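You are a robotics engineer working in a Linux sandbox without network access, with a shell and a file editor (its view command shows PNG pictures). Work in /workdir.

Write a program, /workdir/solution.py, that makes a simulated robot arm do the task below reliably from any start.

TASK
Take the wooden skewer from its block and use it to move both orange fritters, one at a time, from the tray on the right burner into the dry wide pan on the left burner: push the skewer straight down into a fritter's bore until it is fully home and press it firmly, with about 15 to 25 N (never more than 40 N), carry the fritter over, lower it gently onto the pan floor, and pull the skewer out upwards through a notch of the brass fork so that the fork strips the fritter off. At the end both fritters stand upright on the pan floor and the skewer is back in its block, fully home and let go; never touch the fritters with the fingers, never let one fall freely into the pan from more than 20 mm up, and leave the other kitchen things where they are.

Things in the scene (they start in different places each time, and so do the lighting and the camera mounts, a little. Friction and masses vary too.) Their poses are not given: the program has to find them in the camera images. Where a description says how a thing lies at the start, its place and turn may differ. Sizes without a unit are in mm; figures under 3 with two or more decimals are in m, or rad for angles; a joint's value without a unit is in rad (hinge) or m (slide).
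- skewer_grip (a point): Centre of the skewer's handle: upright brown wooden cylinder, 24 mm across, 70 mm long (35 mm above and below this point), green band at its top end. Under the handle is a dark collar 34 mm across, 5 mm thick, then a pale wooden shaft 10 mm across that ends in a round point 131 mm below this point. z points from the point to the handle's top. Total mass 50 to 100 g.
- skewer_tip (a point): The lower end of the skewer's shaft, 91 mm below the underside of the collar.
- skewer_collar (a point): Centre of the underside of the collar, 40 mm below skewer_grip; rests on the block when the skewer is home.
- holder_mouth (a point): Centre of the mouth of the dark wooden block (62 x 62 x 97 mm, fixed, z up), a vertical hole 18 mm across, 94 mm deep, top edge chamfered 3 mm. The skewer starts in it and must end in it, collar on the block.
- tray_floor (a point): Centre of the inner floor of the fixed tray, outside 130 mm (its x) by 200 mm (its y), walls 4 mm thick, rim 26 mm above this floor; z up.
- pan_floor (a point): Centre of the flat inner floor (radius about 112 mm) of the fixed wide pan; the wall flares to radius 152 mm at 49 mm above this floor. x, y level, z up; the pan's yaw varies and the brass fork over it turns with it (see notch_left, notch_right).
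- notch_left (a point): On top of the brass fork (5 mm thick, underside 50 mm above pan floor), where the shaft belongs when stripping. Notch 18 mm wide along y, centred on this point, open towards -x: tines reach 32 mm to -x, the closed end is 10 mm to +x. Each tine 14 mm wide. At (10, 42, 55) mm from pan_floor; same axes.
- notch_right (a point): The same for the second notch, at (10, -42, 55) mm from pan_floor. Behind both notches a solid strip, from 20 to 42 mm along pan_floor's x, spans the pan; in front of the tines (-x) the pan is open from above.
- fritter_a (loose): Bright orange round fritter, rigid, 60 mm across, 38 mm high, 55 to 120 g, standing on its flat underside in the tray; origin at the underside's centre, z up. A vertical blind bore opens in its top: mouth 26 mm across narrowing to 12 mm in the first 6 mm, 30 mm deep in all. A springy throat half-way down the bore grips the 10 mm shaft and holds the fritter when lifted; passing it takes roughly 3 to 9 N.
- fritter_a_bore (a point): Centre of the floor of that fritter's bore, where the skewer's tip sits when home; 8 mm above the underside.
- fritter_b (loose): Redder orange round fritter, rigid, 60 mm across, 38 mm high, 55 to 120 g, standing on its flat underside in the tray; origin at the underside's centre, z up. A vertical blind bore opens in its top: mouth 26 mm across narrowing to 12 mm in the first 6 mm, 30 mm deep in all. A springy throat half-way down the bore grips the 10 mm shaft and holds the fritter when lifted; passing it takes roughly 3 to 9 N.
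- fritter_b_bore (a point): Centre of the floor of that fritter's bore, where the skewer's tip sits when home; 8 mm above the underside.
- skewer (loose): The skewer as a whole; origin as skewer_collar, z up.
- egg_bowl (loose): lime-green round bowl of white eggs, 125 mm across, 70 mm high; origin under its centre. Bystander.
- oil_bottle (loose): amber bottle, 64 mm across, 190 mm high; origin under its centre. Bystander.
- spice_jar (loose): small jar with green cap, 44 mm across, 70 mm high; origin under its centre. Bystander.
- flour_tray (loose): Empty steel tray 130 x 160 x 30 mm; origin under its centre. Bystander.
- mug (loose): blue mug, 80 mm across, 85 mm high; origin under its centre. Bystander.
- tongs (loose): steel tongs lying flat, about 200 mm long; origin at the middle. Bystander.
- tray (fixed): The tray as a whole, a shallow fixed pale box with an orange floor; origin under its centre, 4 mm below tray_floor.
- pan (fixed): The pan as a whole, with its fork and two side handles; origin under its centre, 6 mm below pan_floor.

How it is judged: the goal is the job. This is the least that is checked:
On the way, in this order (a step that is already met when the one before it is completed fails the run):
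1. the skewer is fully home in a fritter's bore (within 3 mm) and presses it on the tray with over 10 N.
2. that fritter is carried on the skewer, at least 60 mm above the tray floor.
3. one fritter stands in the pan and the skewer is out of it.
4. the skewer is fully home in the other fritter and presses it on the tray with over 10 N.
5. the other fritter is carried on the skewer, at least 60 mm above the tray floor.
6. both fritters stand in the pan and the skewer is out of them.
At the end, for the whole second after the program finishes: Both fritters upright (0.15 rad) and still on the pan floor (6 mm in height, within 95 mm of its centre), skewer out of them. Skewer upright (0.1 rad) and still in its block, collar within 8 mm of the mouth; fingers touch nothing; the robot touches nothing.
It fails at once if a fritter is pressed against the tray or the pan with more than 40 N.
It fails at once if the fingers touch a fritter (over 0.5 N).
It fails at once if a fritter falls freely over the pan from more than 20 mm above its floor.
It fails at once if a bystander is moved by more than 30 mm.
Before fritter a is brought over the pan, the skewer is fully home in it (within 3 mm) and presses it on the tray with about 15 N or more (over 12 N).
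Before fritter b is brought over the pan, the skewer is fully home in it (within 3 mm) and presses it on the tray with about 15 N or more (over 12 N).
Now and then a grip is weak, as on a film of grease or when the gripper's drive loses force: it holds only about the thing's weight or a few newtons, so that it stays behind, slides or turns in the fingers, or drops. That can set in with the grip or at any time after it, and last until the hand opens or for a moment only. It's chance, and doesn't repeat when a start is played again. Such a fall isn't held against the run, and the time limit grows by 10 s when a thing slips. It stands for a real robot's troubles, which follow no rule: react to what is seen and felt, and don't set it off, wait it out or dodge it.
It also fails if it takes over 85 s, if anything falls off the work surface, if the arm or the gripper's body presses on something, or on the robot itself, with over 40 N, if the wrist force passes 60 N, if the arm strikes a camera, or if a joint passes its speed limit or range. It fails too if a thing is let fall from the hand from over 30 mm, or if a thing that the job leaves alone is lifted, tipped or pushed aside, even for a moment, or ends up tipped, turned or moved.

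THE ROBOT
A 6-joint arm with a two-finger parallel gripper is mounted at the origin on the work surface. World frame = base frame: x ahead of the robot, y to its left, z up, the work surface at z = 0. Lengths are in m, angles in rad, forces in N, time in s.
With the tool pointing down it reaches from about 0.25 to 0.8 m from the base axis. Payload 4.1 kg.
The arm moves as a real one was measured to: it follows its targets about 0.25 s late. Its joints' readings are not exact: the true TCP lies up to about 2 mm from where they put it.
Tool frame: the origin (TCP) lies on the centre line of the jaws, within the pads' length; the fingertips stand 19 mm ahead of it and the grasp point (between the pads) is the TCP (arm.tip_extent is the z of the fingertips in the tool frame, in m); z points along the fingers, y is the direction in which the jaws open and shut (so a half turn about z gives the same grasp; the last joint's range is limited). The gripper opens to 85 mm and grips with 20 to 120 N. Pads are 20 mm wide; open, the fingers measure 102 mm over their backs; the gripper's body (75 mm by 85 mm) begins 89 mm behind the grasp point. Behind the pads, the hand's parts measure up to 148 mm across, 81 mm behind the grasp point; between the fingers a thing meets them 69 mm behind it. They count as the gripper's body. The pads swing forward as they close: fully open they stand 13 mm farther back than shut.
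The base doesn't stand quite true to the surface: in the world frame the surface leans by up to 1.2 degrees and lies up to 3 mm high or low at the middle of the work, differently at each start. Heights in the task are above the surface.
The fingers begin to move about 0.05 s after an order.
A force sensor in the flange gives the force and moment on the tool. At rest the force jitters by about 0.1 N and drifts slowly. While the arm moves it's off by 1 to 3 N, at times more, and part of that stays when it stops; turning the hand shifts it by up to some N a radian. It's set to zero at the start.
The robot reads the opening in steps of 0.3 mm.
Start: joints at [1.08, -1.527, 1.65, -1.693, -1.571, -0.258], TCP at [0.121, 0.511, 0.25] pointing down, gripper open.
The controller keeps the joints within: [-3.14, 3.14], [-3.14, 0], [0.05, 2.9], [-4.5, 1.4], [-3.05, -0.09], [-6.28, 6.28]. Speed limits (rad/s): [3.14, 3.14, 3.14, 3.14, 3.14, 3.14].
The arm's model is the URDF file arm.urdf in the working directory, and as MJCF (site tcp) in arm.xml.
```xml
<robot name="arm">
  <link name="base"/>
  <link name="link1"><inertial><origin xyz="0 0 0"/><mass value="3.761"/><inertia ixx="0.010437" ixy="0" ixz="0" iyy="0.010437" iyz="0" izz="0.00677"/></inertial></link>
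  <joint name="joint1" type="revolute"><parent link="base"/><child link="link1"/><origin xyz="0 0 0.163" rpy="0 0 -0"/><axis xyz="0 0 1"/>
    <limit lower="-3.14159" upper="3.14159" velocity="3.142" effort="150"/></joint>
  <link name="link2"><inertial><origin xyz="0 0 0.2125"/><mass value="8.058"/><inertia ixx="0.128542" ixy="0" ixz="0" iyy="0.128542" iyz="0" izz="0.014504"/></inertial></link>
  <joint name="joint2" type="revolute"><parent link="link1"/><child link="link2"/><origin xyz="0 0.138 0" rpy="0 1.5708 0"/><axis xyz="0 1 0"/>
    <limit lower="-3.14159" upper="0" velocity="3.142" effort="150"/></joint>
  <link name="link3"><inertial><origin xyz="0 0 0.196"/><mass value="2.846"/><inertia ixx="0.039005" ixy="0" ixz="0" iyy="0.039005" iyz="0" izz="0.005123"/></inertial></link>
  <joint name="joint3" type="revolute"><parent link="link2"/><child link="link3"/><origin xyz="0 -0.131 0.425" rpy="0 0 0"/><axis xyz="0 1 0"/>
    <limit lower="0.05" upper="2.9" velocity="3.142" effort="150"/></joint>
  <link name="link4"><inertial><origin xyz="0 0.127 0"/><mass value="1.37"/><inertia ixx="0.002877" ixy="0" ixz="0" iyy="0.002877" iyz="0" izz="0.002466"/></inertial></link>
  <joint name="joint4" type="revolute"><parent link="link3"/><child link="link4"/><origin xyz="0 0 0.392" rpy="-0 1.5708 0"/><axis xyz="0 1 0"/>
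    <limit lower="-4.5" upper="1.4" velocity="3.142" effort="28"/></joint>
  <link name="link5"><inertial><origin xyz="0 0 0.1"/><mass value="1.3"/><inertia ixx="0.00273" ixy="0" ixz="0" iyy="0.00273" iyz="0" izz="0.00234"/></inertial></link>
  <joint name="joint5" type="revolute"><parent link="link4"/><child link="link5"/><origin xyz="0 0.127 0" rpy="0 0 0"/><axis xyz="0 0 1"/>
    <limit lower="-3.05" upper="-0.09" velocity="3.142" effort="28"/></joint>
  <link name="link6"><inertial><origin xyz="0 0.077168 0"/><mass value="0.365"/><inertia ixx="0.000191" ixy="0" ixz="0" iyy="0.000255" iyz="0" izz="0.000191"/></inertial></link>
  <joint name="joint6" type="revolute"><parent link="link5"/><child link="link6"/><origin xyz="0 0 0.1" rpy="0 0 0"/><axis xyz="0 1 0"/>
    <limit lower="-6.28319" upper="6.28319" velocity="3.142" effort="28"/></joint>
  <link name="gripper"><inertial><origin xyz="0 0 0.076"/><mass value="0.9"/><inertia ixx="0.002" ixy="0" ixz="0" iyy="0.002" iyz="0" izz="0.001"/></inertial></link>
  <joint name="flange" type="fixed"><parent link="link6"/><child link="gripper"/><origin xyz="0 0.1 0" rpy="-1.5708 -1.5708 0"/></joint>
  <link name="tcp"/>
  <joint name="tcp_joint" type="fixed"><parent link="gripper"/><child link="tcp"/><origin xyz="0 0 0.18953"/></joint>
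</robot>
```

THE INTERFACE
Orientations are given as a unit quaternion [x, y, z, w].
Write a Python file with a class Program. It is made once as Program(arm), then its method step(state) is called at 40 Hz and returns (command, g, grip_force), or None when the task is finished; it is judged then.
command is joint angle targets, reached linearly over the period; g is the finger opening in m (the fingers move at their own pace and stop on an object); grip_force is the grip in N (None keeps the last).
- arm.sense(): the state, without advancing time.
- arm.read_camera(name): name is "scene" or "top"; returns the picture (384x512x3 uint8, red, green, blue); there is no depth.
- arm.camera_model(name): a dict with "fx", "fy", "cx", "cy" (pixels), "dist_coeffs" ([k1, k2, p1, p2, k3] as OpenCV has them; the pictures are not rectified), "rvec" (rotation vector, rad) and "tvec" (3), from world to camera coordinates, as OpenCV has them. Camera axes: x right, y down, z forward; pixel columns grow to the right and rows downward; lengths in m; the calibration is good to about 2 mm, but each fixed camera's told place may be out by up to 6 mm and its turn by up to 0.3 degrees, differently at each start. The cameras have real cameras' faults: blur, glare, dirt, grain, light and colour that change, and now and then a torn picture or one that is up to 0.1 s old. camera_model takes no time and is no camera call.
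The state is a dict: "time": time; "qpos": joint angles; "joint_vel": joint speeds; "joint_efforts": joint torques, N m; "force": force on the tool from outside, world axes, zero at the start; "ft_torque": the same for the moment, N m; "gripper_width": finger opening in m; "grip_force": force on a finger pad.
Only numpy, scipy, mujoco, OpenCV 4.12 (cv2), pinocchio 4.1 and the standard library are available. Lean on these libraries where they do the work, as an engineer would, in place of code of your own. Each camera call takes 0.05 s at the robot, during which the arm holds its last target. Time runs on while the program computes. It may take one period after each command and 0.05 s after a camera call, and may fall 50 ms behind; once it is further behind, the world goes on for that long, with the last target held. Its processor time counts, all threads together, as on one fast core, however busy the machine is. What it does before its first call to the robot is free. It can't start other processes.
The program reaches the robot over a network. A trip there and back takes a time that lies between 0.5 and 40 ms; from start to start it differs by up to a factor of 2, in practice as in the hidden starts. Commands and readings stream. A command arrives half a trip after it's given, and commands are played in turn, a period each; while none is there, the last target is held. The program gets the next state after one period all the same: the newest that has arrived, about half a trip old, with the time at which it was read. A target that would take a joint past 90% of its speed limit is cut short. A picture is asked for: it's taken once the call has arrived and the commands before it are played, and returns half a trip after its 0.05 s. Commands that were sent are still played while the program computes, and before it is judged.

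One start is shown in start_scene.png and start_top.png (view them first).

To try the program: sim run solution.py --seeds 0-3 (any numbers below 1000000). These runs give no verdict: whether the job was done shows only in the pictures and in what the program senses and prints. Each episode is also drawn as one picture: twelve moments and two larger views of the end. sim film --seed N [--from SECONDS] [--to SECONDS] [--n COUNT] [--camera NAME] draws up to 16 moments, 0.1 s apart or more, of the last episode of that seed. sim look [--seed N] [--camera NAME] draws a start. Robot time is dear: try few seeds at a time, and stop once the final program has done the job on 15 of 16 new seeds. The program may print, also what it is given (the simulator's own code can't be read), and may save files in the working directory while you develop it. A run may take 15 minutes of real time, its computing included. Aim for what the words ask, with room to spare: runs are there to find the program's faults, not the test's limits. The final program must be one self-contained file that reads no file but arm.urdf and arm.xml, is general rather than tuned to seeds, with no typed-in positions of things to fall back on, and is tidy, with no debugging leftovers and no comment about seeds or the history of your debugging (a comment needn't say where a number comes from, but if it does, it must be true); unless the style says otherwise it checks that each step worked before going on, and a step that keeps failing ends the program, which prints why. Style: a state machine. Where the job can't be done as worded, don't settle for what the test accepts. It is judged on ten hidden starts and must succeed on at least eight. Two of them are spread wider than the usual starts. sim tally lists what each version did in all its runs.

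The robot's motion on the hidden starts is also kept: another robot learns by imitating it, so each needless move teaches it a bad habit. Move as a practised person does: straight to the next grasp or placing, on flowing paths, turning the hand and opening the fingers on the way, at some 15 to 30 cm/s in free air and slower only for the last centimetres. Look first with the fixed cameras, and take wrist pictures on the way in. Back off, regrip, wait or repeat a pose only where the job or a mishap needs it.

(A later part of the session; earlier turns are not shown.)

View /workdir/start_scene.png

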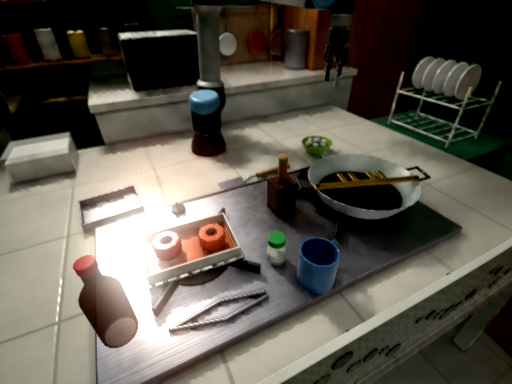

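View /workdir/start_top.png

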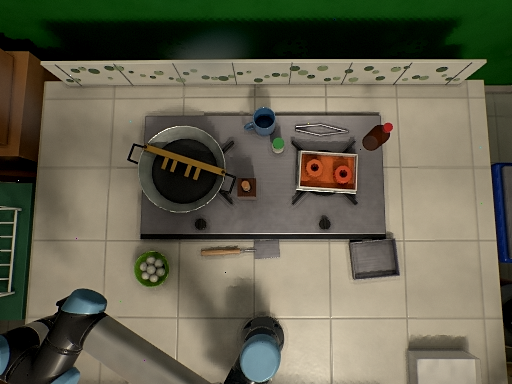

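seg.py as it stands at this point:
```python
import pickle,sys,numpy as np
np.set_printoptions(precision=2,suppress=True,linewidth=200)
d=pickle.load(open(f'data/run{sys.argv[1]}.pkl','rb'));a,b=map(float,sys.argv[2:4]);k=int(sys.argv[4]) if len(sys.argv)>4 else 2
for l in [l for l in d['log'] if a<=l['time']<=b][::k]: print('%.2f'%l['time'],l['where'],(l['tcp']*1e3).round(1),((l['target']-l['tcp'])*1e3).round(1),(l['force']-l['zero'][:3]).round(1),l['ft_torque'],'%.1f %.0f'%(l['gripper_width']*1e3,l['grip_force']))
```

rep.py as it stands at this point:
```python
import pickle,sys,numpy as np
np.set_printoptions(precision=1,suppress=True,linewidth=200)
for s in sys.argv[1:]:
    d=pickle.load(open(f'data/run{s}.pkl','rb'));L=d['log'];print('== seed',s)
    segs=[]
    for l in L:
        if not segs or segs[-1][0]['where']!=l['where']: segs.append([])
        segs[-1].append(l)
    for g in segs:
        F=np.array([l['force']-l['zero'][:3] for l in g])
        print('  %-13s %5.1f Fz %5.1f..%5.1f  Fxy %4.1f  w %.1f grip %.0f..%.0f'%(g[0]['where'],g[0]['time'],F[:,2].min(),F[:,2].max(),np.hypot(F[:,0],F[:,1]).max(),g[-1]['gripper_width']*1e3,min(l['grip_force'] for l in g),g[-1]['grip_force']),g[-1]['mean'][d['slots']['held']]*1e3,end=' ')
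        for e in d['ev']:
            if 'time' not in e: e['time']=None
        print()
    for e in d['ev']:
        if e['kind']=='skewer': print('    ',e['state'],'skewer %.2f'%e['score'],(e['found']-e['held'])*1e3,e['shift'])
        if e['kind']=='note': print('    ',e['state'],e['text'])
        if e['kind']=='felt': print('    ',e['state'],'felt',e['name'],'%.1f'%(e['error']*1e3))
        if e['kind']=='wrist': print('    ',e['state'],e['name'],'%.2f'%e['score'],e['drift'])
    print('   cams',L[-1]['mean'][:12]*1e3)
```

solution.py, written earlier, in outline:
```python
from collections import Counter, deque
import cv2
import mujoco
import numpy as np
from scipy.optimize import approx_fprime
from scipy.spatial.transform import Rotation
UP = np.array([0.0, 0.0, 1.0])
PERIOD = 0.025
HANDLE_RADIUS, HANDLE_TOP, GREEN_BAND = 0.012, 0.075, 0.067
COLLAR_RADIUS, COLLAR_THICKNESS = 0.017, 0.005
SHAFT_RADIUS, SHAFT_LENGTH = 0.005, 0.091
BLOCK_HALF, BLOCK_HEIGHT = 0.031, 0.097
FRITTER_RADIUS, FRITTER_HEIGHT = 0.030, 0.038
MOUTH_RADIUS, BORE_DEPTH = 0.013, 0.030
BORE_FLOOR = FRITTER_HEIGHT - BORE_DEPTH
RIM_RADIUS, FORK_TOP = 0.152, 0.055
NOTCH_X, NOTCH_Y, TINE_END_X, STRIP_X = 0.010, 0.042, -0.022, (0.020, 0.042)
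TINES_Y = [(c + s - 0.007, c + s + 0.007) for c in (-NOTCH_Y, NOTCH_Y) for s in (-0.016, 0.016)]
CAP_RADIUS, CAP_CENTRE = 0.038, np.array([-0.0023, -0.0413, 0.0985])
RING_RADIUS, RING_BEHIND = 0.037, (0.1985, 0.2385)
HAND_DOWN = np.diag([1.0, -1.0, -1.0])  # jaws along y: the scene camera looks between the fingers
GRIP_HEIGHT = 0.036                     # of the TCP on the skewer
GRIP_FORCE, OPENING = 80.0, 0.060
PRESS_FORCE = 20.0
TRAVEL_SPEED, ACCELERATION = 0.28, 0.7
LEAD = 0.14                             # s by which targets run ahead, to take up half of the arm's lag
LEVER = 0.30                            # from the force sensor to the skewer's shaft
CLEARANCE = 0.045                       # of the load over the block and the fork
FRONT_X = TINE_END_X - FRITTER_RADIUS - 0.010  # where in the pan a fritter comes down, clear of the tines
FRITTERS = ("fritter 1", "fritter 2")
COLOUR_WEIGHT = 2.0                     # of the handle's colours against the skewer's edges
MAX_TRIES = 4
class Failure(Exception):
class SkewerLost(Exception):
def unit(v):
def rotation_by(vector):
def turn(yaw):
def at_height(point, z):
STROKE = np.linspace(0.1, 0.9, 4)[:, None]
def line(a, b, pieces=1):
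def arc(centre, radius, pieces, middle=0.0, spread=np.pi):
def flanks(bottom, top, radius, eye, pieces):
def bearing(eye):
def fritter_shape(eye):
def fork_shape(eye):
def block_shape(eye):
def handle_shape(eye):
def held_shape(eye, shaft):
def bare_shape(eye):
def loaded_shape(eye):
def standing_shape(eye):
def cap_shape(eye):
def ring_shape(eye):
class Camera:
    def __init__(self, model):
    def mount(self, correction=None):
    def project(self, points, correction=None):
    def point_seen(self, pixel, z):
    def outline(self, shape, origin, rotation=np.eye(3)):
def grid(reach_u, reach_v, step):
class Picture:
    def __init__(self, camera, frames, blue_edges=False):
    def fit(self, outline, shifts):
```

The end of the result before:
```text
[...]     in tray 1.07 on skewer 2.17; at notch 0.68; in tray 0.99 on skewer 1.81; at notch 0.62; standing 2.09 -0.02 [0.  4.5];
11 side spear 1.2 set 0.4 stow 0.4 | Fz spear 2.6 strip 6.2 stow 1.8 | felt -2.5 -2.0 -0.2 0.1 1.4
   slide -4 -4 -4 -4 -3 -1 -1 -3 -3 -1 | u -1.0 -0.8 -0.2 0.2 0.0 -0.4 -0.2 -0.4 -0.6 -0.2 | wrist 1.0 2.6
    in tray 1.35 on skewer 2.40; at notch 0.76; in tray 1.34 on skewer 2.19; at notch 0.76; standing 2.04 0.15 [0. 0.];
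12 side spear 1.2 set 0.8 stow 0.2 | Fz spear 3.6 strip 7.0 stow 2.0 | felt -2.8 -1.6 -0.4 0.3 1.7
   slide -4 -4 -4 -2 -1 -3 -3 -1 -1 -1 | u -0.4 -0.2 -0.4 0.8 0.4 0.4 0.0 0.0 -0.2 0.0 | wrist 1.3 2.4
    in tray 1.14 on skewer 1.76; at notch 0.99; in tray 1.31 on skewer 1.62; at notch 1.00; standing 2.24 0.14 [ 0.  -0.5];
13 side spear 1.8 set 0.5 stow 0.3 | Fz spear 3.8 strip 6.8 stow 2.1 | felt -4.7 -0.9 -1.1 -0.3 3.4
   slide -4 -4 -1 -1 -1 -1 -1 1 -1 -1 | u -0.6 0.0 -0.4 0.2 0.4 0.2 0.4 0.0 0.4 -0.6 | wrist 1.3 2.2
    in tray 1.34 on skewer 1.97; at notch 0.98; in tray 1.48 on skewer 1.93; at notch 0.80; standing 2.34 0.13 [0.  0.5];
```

```bash
cd /workdir; python seg.py 1 4.7 9.5 8; python rep.py 13 | head -20; python - <<'E'
import pickle,cv2,numpy as np
r=[]
for s in (10,1,8,11):
    d=pickle.load(open(f'data/run{s}.pkl','rb'))
    r.append(np.hstack([cv2.resize(f['img'][110:230,200:300,::-1],None,fx=4,fy=4,interpolation=cv2.INTER_CUBIC) for f in d['frames'][-2:]]))
cv2.imwrite('pics/z.png',np.vstack([np.hstack(r[:2]),np.hstack(r[2:])]))
E
```

View /workdir/pics/z.png

```text
4.70 grasp [558.4 -36.3 150.3] [ 0.1 -0.1 -0.4] [-0.2 -0.5 -0.4] [-0.01 -0.   -0.02] 60.1 0
4.90 grasp [558.6 -36.5 148.8] [-0.1  0.1  1.1] [-0.4  0.   0.8] [ 0.01  0.01 -0.01] 31.5 0
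5.10 draw [558.5 -36.4 149.7] [-0.1  0.   2.3] [-0.2  0.2 -0.3] [ 0.02 -0.02 -0.01] 21.7 78
5.30 draw [558.3 -36.3 156.5] [ 0.2 -0.  19.4] [-0.6 -0.4 -1.4] [ 0.02  0.02 -0.01] 23.2 23
5.50 draw [559.  -36.5 188.3] [-0.5  0.2 26.9] [-0.4 -0.6 -0.8] [ 0.01 -0.   -0.03] 23.2 19
5.70 stow [559.4 -36.7 239.3] [-0.7  0.5  9.3] [-0.7 -0.4 -1.2] [ 0.02  0.02 -0.02] 23.2 19
5.95 stow [559.9 -35.9 254.3] [ -0.5   0.3 -10.4] [-0.2  0.2 -1.4] [ 0.02 -0.   -0.02] 23.2 19
6.15 stow [559.5 -35.6 244.3] [-0.1 -0.  -4.8] [ 0.3  0.1 -1.5] [ 0.01  0.02 -0.02] 23.2 19
6.35 stow [559.4 -35.6 238.3] [-0.   0.  -3.1] [-0.  -0.2 -1.6] [ 0.01  0.01 -0.02] 23.2 19
6.55 stow [559.4 -35.6 233.6] [ 0.  -0.  -4.7] [ 0.6  0.3 -1.1] [ 0.02 -0.   -0.02] 23.2 19
6.75 stow [559.6 -35.7 222.6] [ -0.2   0.1 -14.9] [ 0.6 -0.1 -0.5] [ 0.03  0.01 -0.02] 23.2 19
6.95 stow [559.7 -35.7 199.8] [ -0.2   0.1 -14.2] [-0.4  0.2 -0.9] [-0.   -0.   -0.02] 23.2 19
7.15 stow [559.7 -35.7 177.2] [ -0.3   0.1 -12.3] [ 0.2  0.8 -1. ] [ 0.01  0.01 -0.03] 23.2 19
7.35 stow [559.4 -35.6 160.3] [ 0.  -0.  -2.5] [-0.2 -0.5 -1.5] [ 0.02  0.01 -0.03] 23.2 19
7.55 stow [559.4 -35.6 154.9] [-0.  0. -3.] [ 0.1 -0.3 -1.2] [ 0.02  0.   -0.02] 23.2 19
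7.75 stow [559.3 -35.6 150.6] [ 0.1 -0.  -0.3] [ 0.3 -0.4  0.1] [ 0.01  0.01 -0.04] 23.2 19
7.95 stow [559.4 -35.6 149.4] [ 0.  -0.  -0.6] [ 0.5 -0.1  0.1] [ 0.01  0.   -0.01] 23.2 19
8.15 regrip [559.4 -35.6 148.7] [ 0.  -0.   0.5] [ 0.3 -0.   1. ] [ 0.01 -0.01 -0.03] 36.6 0
8.46 grasp [559.4 -35.7 149.2] [-0.3 -0.5  0.3] [ 0.   0.  -0.1] [ 0.01 -0.02 -0.01] 60.1 0
8.66 grasp [559.1 -36.2 149.5] [ 0.  0. -0.] [-0.1 -0.  -0.3] [ 0.01 -0.   -0.02] 35.3 0
8.86 draw [559.2 -36.1 149.8] [-0.1 -0.1  1. ] [-1.8  1.   4.4] [ 0.41  0.49 -0.  ] 21.7 78
9.06 draw [558.9 -36.1 154.1] [ 0.2 -0.1 17.1] [ 0.4 -0.2 -2.8] [ 0.02  0.01 -0.01] 21.7 78
9.26 draw [559.5 -36.3 183.2] [-0.4  0.1 27.2] [ 0.2  0.4 -1.6] [ 0.01  0.   -0.01] 21.7 78
9.46 draw [560.  -36.5 224.5] [-0.9  0.3 24.5] [-0.3  0.7 -2.2] [ 0.01  0.02 -0.03] 21.7 78
== seed 13
  survey          0.0 Fz   0.0..  0.0  Fxy  0.0  w 85.4 grip 0..0 [0. 0. 0. 0.] 
  reach           1.0 Fz  -1.3..  2.0  Fxy  3.6  w 60.1 grip 0..0 [0. 0. 0. 0.] 
  grasp           3.9 Fz  -1.1..  2.6  Fxy  1.3  w 22.4 grip 0..49 [0. 0. 0. 0.] 
  draw            4.9 Fz  -2.1..  1.3  Fxy  1.5  w 21.7 grip 78..78 [-0.1 -0.  35.7 -0.4] 
  approach        5.5 Fz  -0.9..  2.2  Fxy  2.0  w 21.7 grip 78..78 [-0.4  0.2 35.7  0.4] 
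  spear           7.0 Fz  -0.6..  2.5  Fxy  1.5  w 21.7 grip 78..78 [-0.4  0.2 35.7  0.3] 
  press           9.1 Fz   1.5.. 18.6  Fxy  4.4  w 21.7 grip 78..80 [-0.4  0.2 35.7  0.3] 
  lift           10.9 Fz  -3.2.. 19.1  Fxy  4.4  w 21.7 grip 78..78 [-0.4  0.2 35.4  0.3] 
  carry          11.4 Fz  -1.3..  1.4  Fxy  2.0  w 21.7 grip 78..78 [-0.5  0.3 35.4  0.4] 
  set_down       13.9 Fz  -1.2..  3.5  Fxy  1.4  w 21.7 grip 78..78 [-0.3  0.3 35.4  0.1] 
  strip          16.7 Fz  -2.7..  6.8  Fxy  1.3  w 21.7 grip 78..80 [-0.3  0.3 35.4  0. ] 
  approach       17.8 Fz  -0.2..  3.7  Fxy  2.8  w 21.7 grip 80..80 [-0.1  0.3 35.4 -0.3] 
  spear          20.6 Fz  -0.4..  3.8  Fxy  1.3  w 21.7 grip 80..80 [-0.2  0.2 35.4 -0.2] 
  press          22.6 Fz   1.4.. 19.2  Fxy  4.6  w 21.7 grip 80..82 [-0.2  0.2 35.4 -0.2] 
  lift           23.9 Fz  -2.8.. 19.5  Fxy  4.6  w 21.7 grip 80..80 [-0.1  0.3 35.4 -0.3] 
  carry          24.4 Fz  -1.4..  1.9  Fxy  2.5  w 21.7 grip 80..80 [-0.2  0.2 35.4 -0.2] 
  set_down       26.9 Fz  -0.9..  2.6  Fxy  1.5  w 21.7 grip 80..80 [-0.2  0.2 35.4 -0.2] 
  strip          29.7 Fz  -3.1..  6.8  Fxy  1.2  w 21.7 grip 80..82 [-0.2  0.2 35.4 -0.2] 
  approach       30.8 Fz  -0.3..  2.4  Fxy  2.4  w 21.7 grip 82..82 [-0.1  0.2 35.4 -0.4]
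```

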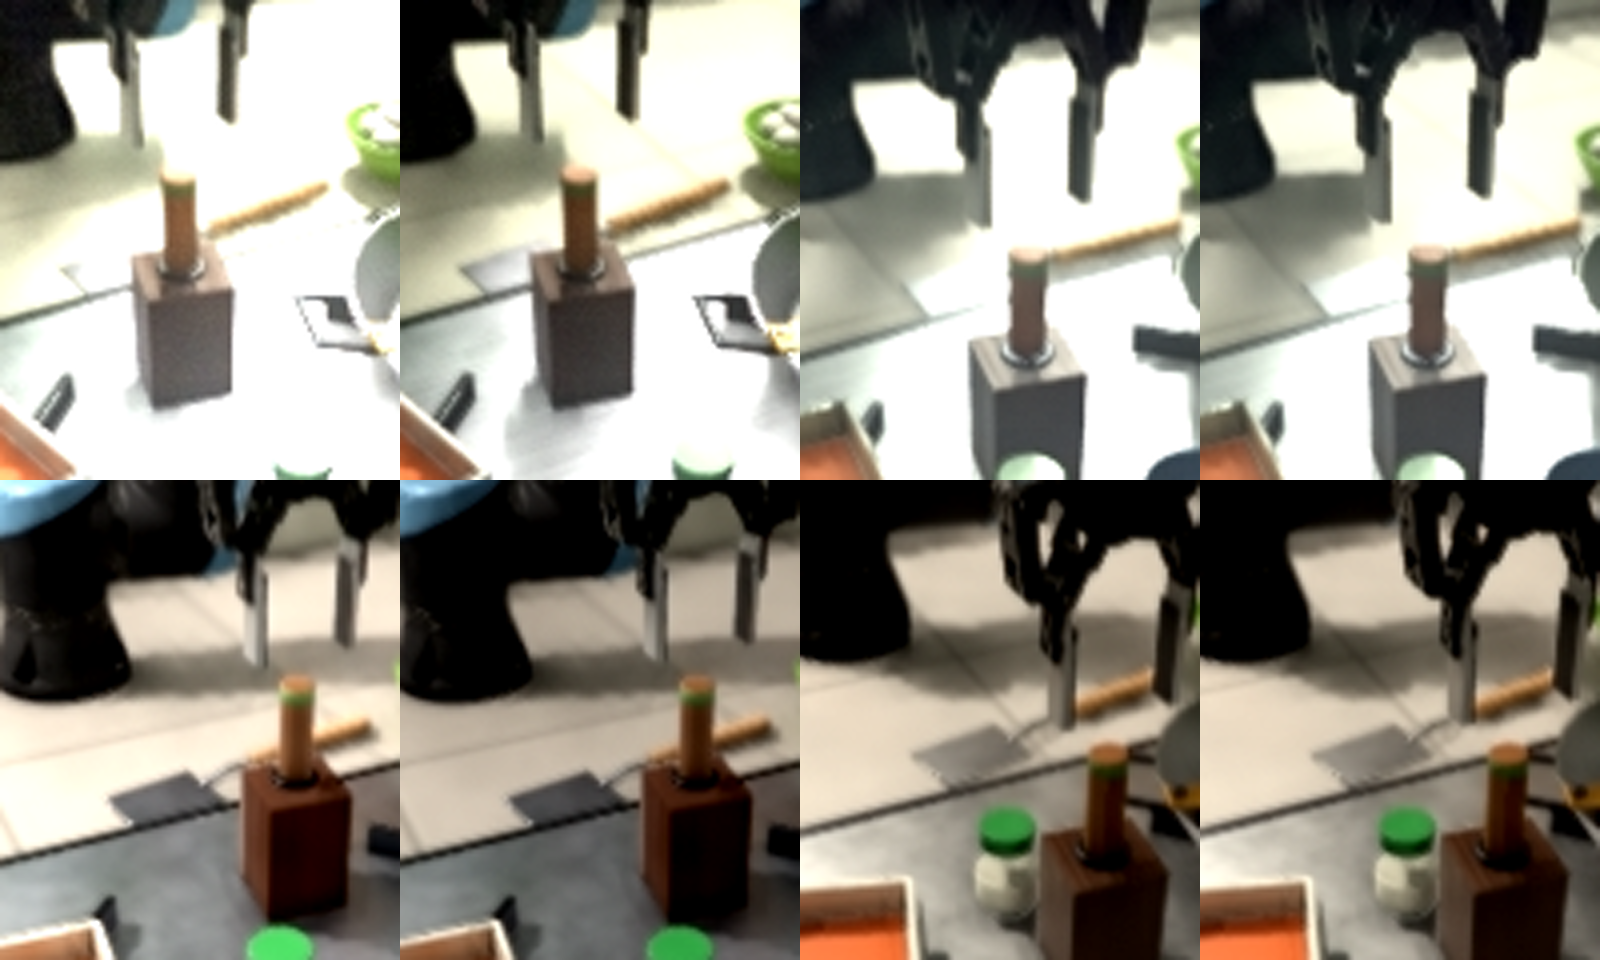

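```bash
cd /workdir; python seg.py 13 34 35.6 3; python seg.py 8 7.5 9.4 4;python seg.py 8 21.3 23 4; python - <<'E'
import pickle
from solution import *
r=[]
for s in (8,1,10):
    d=pickle.load(open(f'data/run{s}.pkl','rb'));F=d['frames'];C={n:Camera(d['cam'][n]) for n in d['cam']}
    P={'top':Picture(C['top'],[f['img'] for f in F[:3]]),'scene':Picture(C['scene'],[f['img'] for f in F[3:6]])};m=find_landmarks(P['top'],P['scene']);row=[]
    for k in('fritter 1','block'):
      for n in P:
        l=m[k];h=16 if n=='top' else 24;f=480/2/h;u,v=l.pixels[n].astype(int)+[0,12*(n=='scene' and k=='block')];c=cv2.resize(np.clip(P[n].image[v-h:v+h,u-h:u+h,::-1],0,255).astype('u1'),(480,480),interpolation=cv2.INTER_CUBIC)
        for p in (C[n].outline(l.shape,l.point,turn(l.yaw))+l.pixels[n]-C[n].project(l.point)).reshape(-1,2): cv2.circle(c,tuple(map(int,((p-[u-h,v-h]+.5)*f-.5).round())),1,(255,255,0),-1)
        row.append(c)
    r.append(np.hstack(row))
cv2.imwrite('pics/z.png',np.vstack(r))
E
```

View /workdir/pics/z.png

```text
34.02 stow [448.9  -3.1 184.5] [ -0.3   0.1 -13.8] [-0.1 -0.4  0. ] [ 0.02 -0.01 -0.05] 21.7 82
34.09 stow [448.9  -3.1 176.1] [ -0.3   0.1 -12.3] [ 0.2 -0.1  0.1] [ 0.02 -0.01 -0.06] 21.7 82
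34.17 stow [448.8  -3.1 167.9] [-0.2  0.1 -7.4] [0.4 0.2 0.2] [ 0.02 -0.01 -0.05] 21.7 82
34.24 stow [448.6  -3.1 161.7] [-0.   0.  -3.4] [-0.2 -0.1 -0.5] [ 0.02 -0.01 -0.05] 21.7 82
34.32 stow [448.6  -3.  158.4] [ 0.   0.  -2.4] [-0.6 -0.5 -0.2] [ 0.03  0.   -0.05] 21.7 82
34.39 stow [448.6  -3.1 156.4] [-0.   0.  -2.6] [-0.5 -0.1  0.3] [ 0.02 -0.   -0.05] 21.7 82
34.47 stow [448.6  -3.  154.5] [-0.  0. -3.] [-0.6 -0.1 -0. ] [ 0.03 -0.01 -0.05] 21.7 82
34.54 stow [448.6  -3.  152.5] [ 0.  -0.  -2.3] [0.1 0.2 0.3] [ 0.02 -0.01 -0.05] 21.7 82
34.62 release [449.   -3.2 151.5] [-0.4  0.1  0.3] [-12.8   2.5  37.3] [1.11 4.14 0.01] 21.7 86
34.69 release [448.7  -3.1 150.4] [-0.1  0.   1.4] [0.1 0.1 0.1] [ 0.01  0.01 -0.06] 31.5 0
34.77 release [448.6  -3.  150.5] [ 0.  -0.   1.9] [0.2 0.1 0.5] [ 0.01 -0.01 -0.06] 42.6 0
34.84 release [448.6  -3.  151. ] [ 0.  -0.   4.5] [ 0.3 -0.   0.2] [ 0.01 -0.01 -0.06] 53.9 0
34.92 release [448.5  -3.  152.4] [ 0.1 -0.  10.6] [ 0.5 -0.1 -0. ] [ 0.02 -0.03 -0.07] 59.9 0
34.99 release [448.5  -3.  156.4] [ 0.1 -0.  18. ] [ 0.6 -0.1 -0.5] [ 0.01 -0.04 -0.05] 60.1 0
35.07 release [448.6  -3.1 164.6] [ 0.   0.  24.7] [ 1.2 -0.4 -0.9] [ 0.03 -0.02 -0.06] 60.1 0
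35.14 release [448.9  -3.2 176.9] [-0.3  0.1 27.5] [0.3 0.3 0.4] [ 0.02 -0.04 -0.06] 60.1 0
35.22 release [449.3  -3.3 192. ] [-0.7  0.2 26.4] [-0.2  0.1  0. ] [ 0.01 -0.04 -0.07] 60.1 0
35.29 release [449.6  -3.4 207.8] [-1.   0.3 20.8] [ 0.7 -0.2  1. ] [-0.   -0.04 -0.04] 60.1 0
35.37 release [449.7  -3.4 221.7] [-1.1  0.3 13. ] [ 0.2 -0.1  1. ] [-0.   -0.04 -0.05] 60.1 0
35.44 release [449.5  -3.3 231.7] [-0.9  0.3  5.1] [ 0.5 -0.   1.6] [ 0.02 -0.02 -0.05] 60.1 0
7.52 spear [ 598.8 -191.5  218.9] [-0.   0.1 -1.4] [ 0.7 -0.1  0.9] [ 0.03 -0.   -0.05] 21.9 78
7.62 spear [ 598.8 -191.4  217. ] [ 0.  -0.  -2.1] [ 0.5 -0.2  1. ] [ 0.02 -0.01 -0.07] 21.9 78
7.72 spear [ 598.7 -191.4  215. ] [ 0.  -0.  -2.4] [-0.2  0.4 -0.1] [ 0.   -0.02 -0.06] 21.9 78
7.82 spear [ 598.7 -191.4  212.8] [ 0.  -0.  -2.4] [ 0.1 -0.   0.2] [ 0.02 -0.02 -0.06] 21.9 78
7.92 spear [ 598.7 -191.4  210.6] [ 0.  -0.  -2.4] [ 0.  -0.4 -0.3] [ 0.01 -0.02 -0.08] 21.9 78
8.02 spear [ 598.7 -191.4  208.6] [ 0.  -0.  -2.5] [-0.   0.1  0.1] [ 0.01 -0.01 -0.06] 21.9 78
8.12 spear [ 598.7 -191.4  206.4] [ 0.  -0.  -2.5] [-0.5 -0.1  0. ] [ 0.03 -0.01 -0.05] 21.9 78
8.22 spear [ 598.7 -191.4  204.3] [ 0.  -0.  -2.6] [-0.3 -0.5 -0.1] [ 0.01 -0.02 -0.05] 21.9 78
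8.32 spear [ 598.7 -191.4  202.1] [ 0.  -0.  -2.6] [-0.   0.2 -0. ] [ 0.02 -0.01 -0.06] 21.9 78
8.42 spear [ 598.7 -191.4  200. ] [ 0.  -0.  -2.6] [ 0.1  0.1 -0.4] [ 0.02 -0.   -0.05] 21.9 78
8.52 spear [ 598.9 -191.4  197.9] [-0.1 -0.1 -2.8] [0.6 0.6 0.9] [ 0.19 -0.31 -0.05] 21.9 78
8.62 spear [ 598.8 -191.4  195.7] [-0.  -0.1 -2.7] [0.5 0.1 0.5] [ 0.13 -0.17 -0.05] 21.9 78
8.72 spear [ 598.8 -191.4  193.4] [-0.  -0.1 -2.7] [0.8 0.3 0. ] [ 0.1  -0.16 -0.05] 21.9 78
8.82 spear [ 598.8 -191.4  191.2] [-0.  -0.  -2.7] [ 0.5  0.8 -0.3] [ 0.12 -0.15 -0.08] 21.9 78
8.92 spear [ 598.8 -191.4  189. ] [-0.  -0.1 -2.7] [0.7 0.8 0. ] [ 0.1  -0.14 -0.06] 21.9 78
9.02 spear [ 598.8 -191.3  186.8] [-0.  -0.1 -2.7] [0.6 0.7 1.2] [ 0.37 -0.07 -0.06] 21.9 78
9.12 spear [ 598.8 -191.3  184.7] [-0.1 -0.1 -2.3] [0.4 0.2 2.2] [ 0.31 -0.03 -0.07] 21.9 78
9.22 press [ 598.9 -191.3  182.9] [-0.1 -0.1 -1.5] [0.  0.6 2.5] [ 0.34 -0.04 -0.06] 21.9 78
9.32 press [ 598.8 -191.3  181.5] [-0.1 -0.1 -0.7] [0.3 0.7 1.9] [ 0.29 -0.09 -0.06] 21.9 78
21.30 spear [ 567.4 -286.1  215.5] [ 0.   0.  -2.2] [0.3 0.1 1.3] [ 0.01 -0.01 -0.06] 21.9 80
21.40 spear [ 567.4 -286.   213.4] [ 0.  -0.  -2.4] [ 0.  -0.1  0.1] [ 0.   -0.02 -0.05] 21.9 80
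21.50 spear [ 567.4 -286.   211.2] [ 0.  -0.  -2.4] [-0.1 -0.3 -0.2] [ 0.01 -0.03 -0.04] 21.9 80
21.60 spear [ 567.4 -286.   209. ] [ 0.  -0.  -2.4] [-0.4 -0.3 -0.2] [ 0.02 -0.02 -0.06] 21.9 80
21.70 spear [ 567.4 -286.   206.9] [ 0.  -0.  -2.5] [-0.4 -0.1  0. ] [ 0.02 -0.01 -0.06] 21.9 80
21.80 spear [ 567.4 -286.   204.8] [ 0.  -0.  -2.6] [-0.  -0.2  0.2] [ 0.02 -0.01 -0.06] 21.9 80
21.90 spear [ 567.4 -286.   202.7] [ 0.  -0.  -2.6] [-0.4 -0.1  0.3] [ 0.02 -0.02 -0.05] 21.9 80
22.00 spear [ 567.6 -286.   200.9] [-0.2  0.  -3. ] [1.2 1.8 7.9] [ 0.69 -0.42 -0.06] 21.9 81
22.10 spear [ 568.  -285.9  199.3] [-0.4  0.3 -3.6] [3.1 1.9 9.4] [ 0.91 -1.34 -0.04] 21.9 81
22.20 spear [ 567.7 -285.7  196.5] [ 0.2  0.1 -3. ] [ 0.1 -0.6  0.3] [ 0.08 -0.15 -0.05] 21.9 80
22.30 spear [ 567.8 -285.6  194. ] [ 0.  -0.  -2.7] [ 0.  -0.3  0.2] [ 0.01 -0.09 -0.05] 21.9 80
22.40 spear [ 567.9 -285.5  191.8] [-0.  -0.  -2.6] [ 0.3 -0.1  0. ] [ 0.01 -0.07 -0.06] 21.9 80
22.50 spear [ 567.9 -285.6  189.6] [-0.  -0.  -2.6] [ 0.5  0.1 -0.2] [ 0.01 -0.05 -0.05] 21.9 80
22.60 spear [ 567.8 -285.6  187.4] [ 0.  -0.  -2.6] [0.4 0.1 0.6] [-0.09 -0.1  -0.04] 21.9 80
22.70 spear [ 567.9 -285.7  185.3] [-0.1  0.1 -2.8] [ 0.3 -0.6  2. ] [-0.14 -0.14 -0.06] 21.9 80
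22.80 spear [ 568.  -285.7  183.3] [-0.1  0.1 -2.7] [ 0.2 -0.7  3.2] [-0.08 -0.08 -0.06] 21.9 80
22.90 press [ 567.9 -285.7  181.2] [-0.1  0.1 -1.8] [ 0.4 -0.7  2.3] [-0.16 -0.14 -0.06] 21.9 80
23.00 press [ 567.9 -285.7  179.6] [-0.1  0.1 -0.9] [ 0.4 -0.6  1.4] [-0.19 -0.17 -0.05] 21.9 80
```

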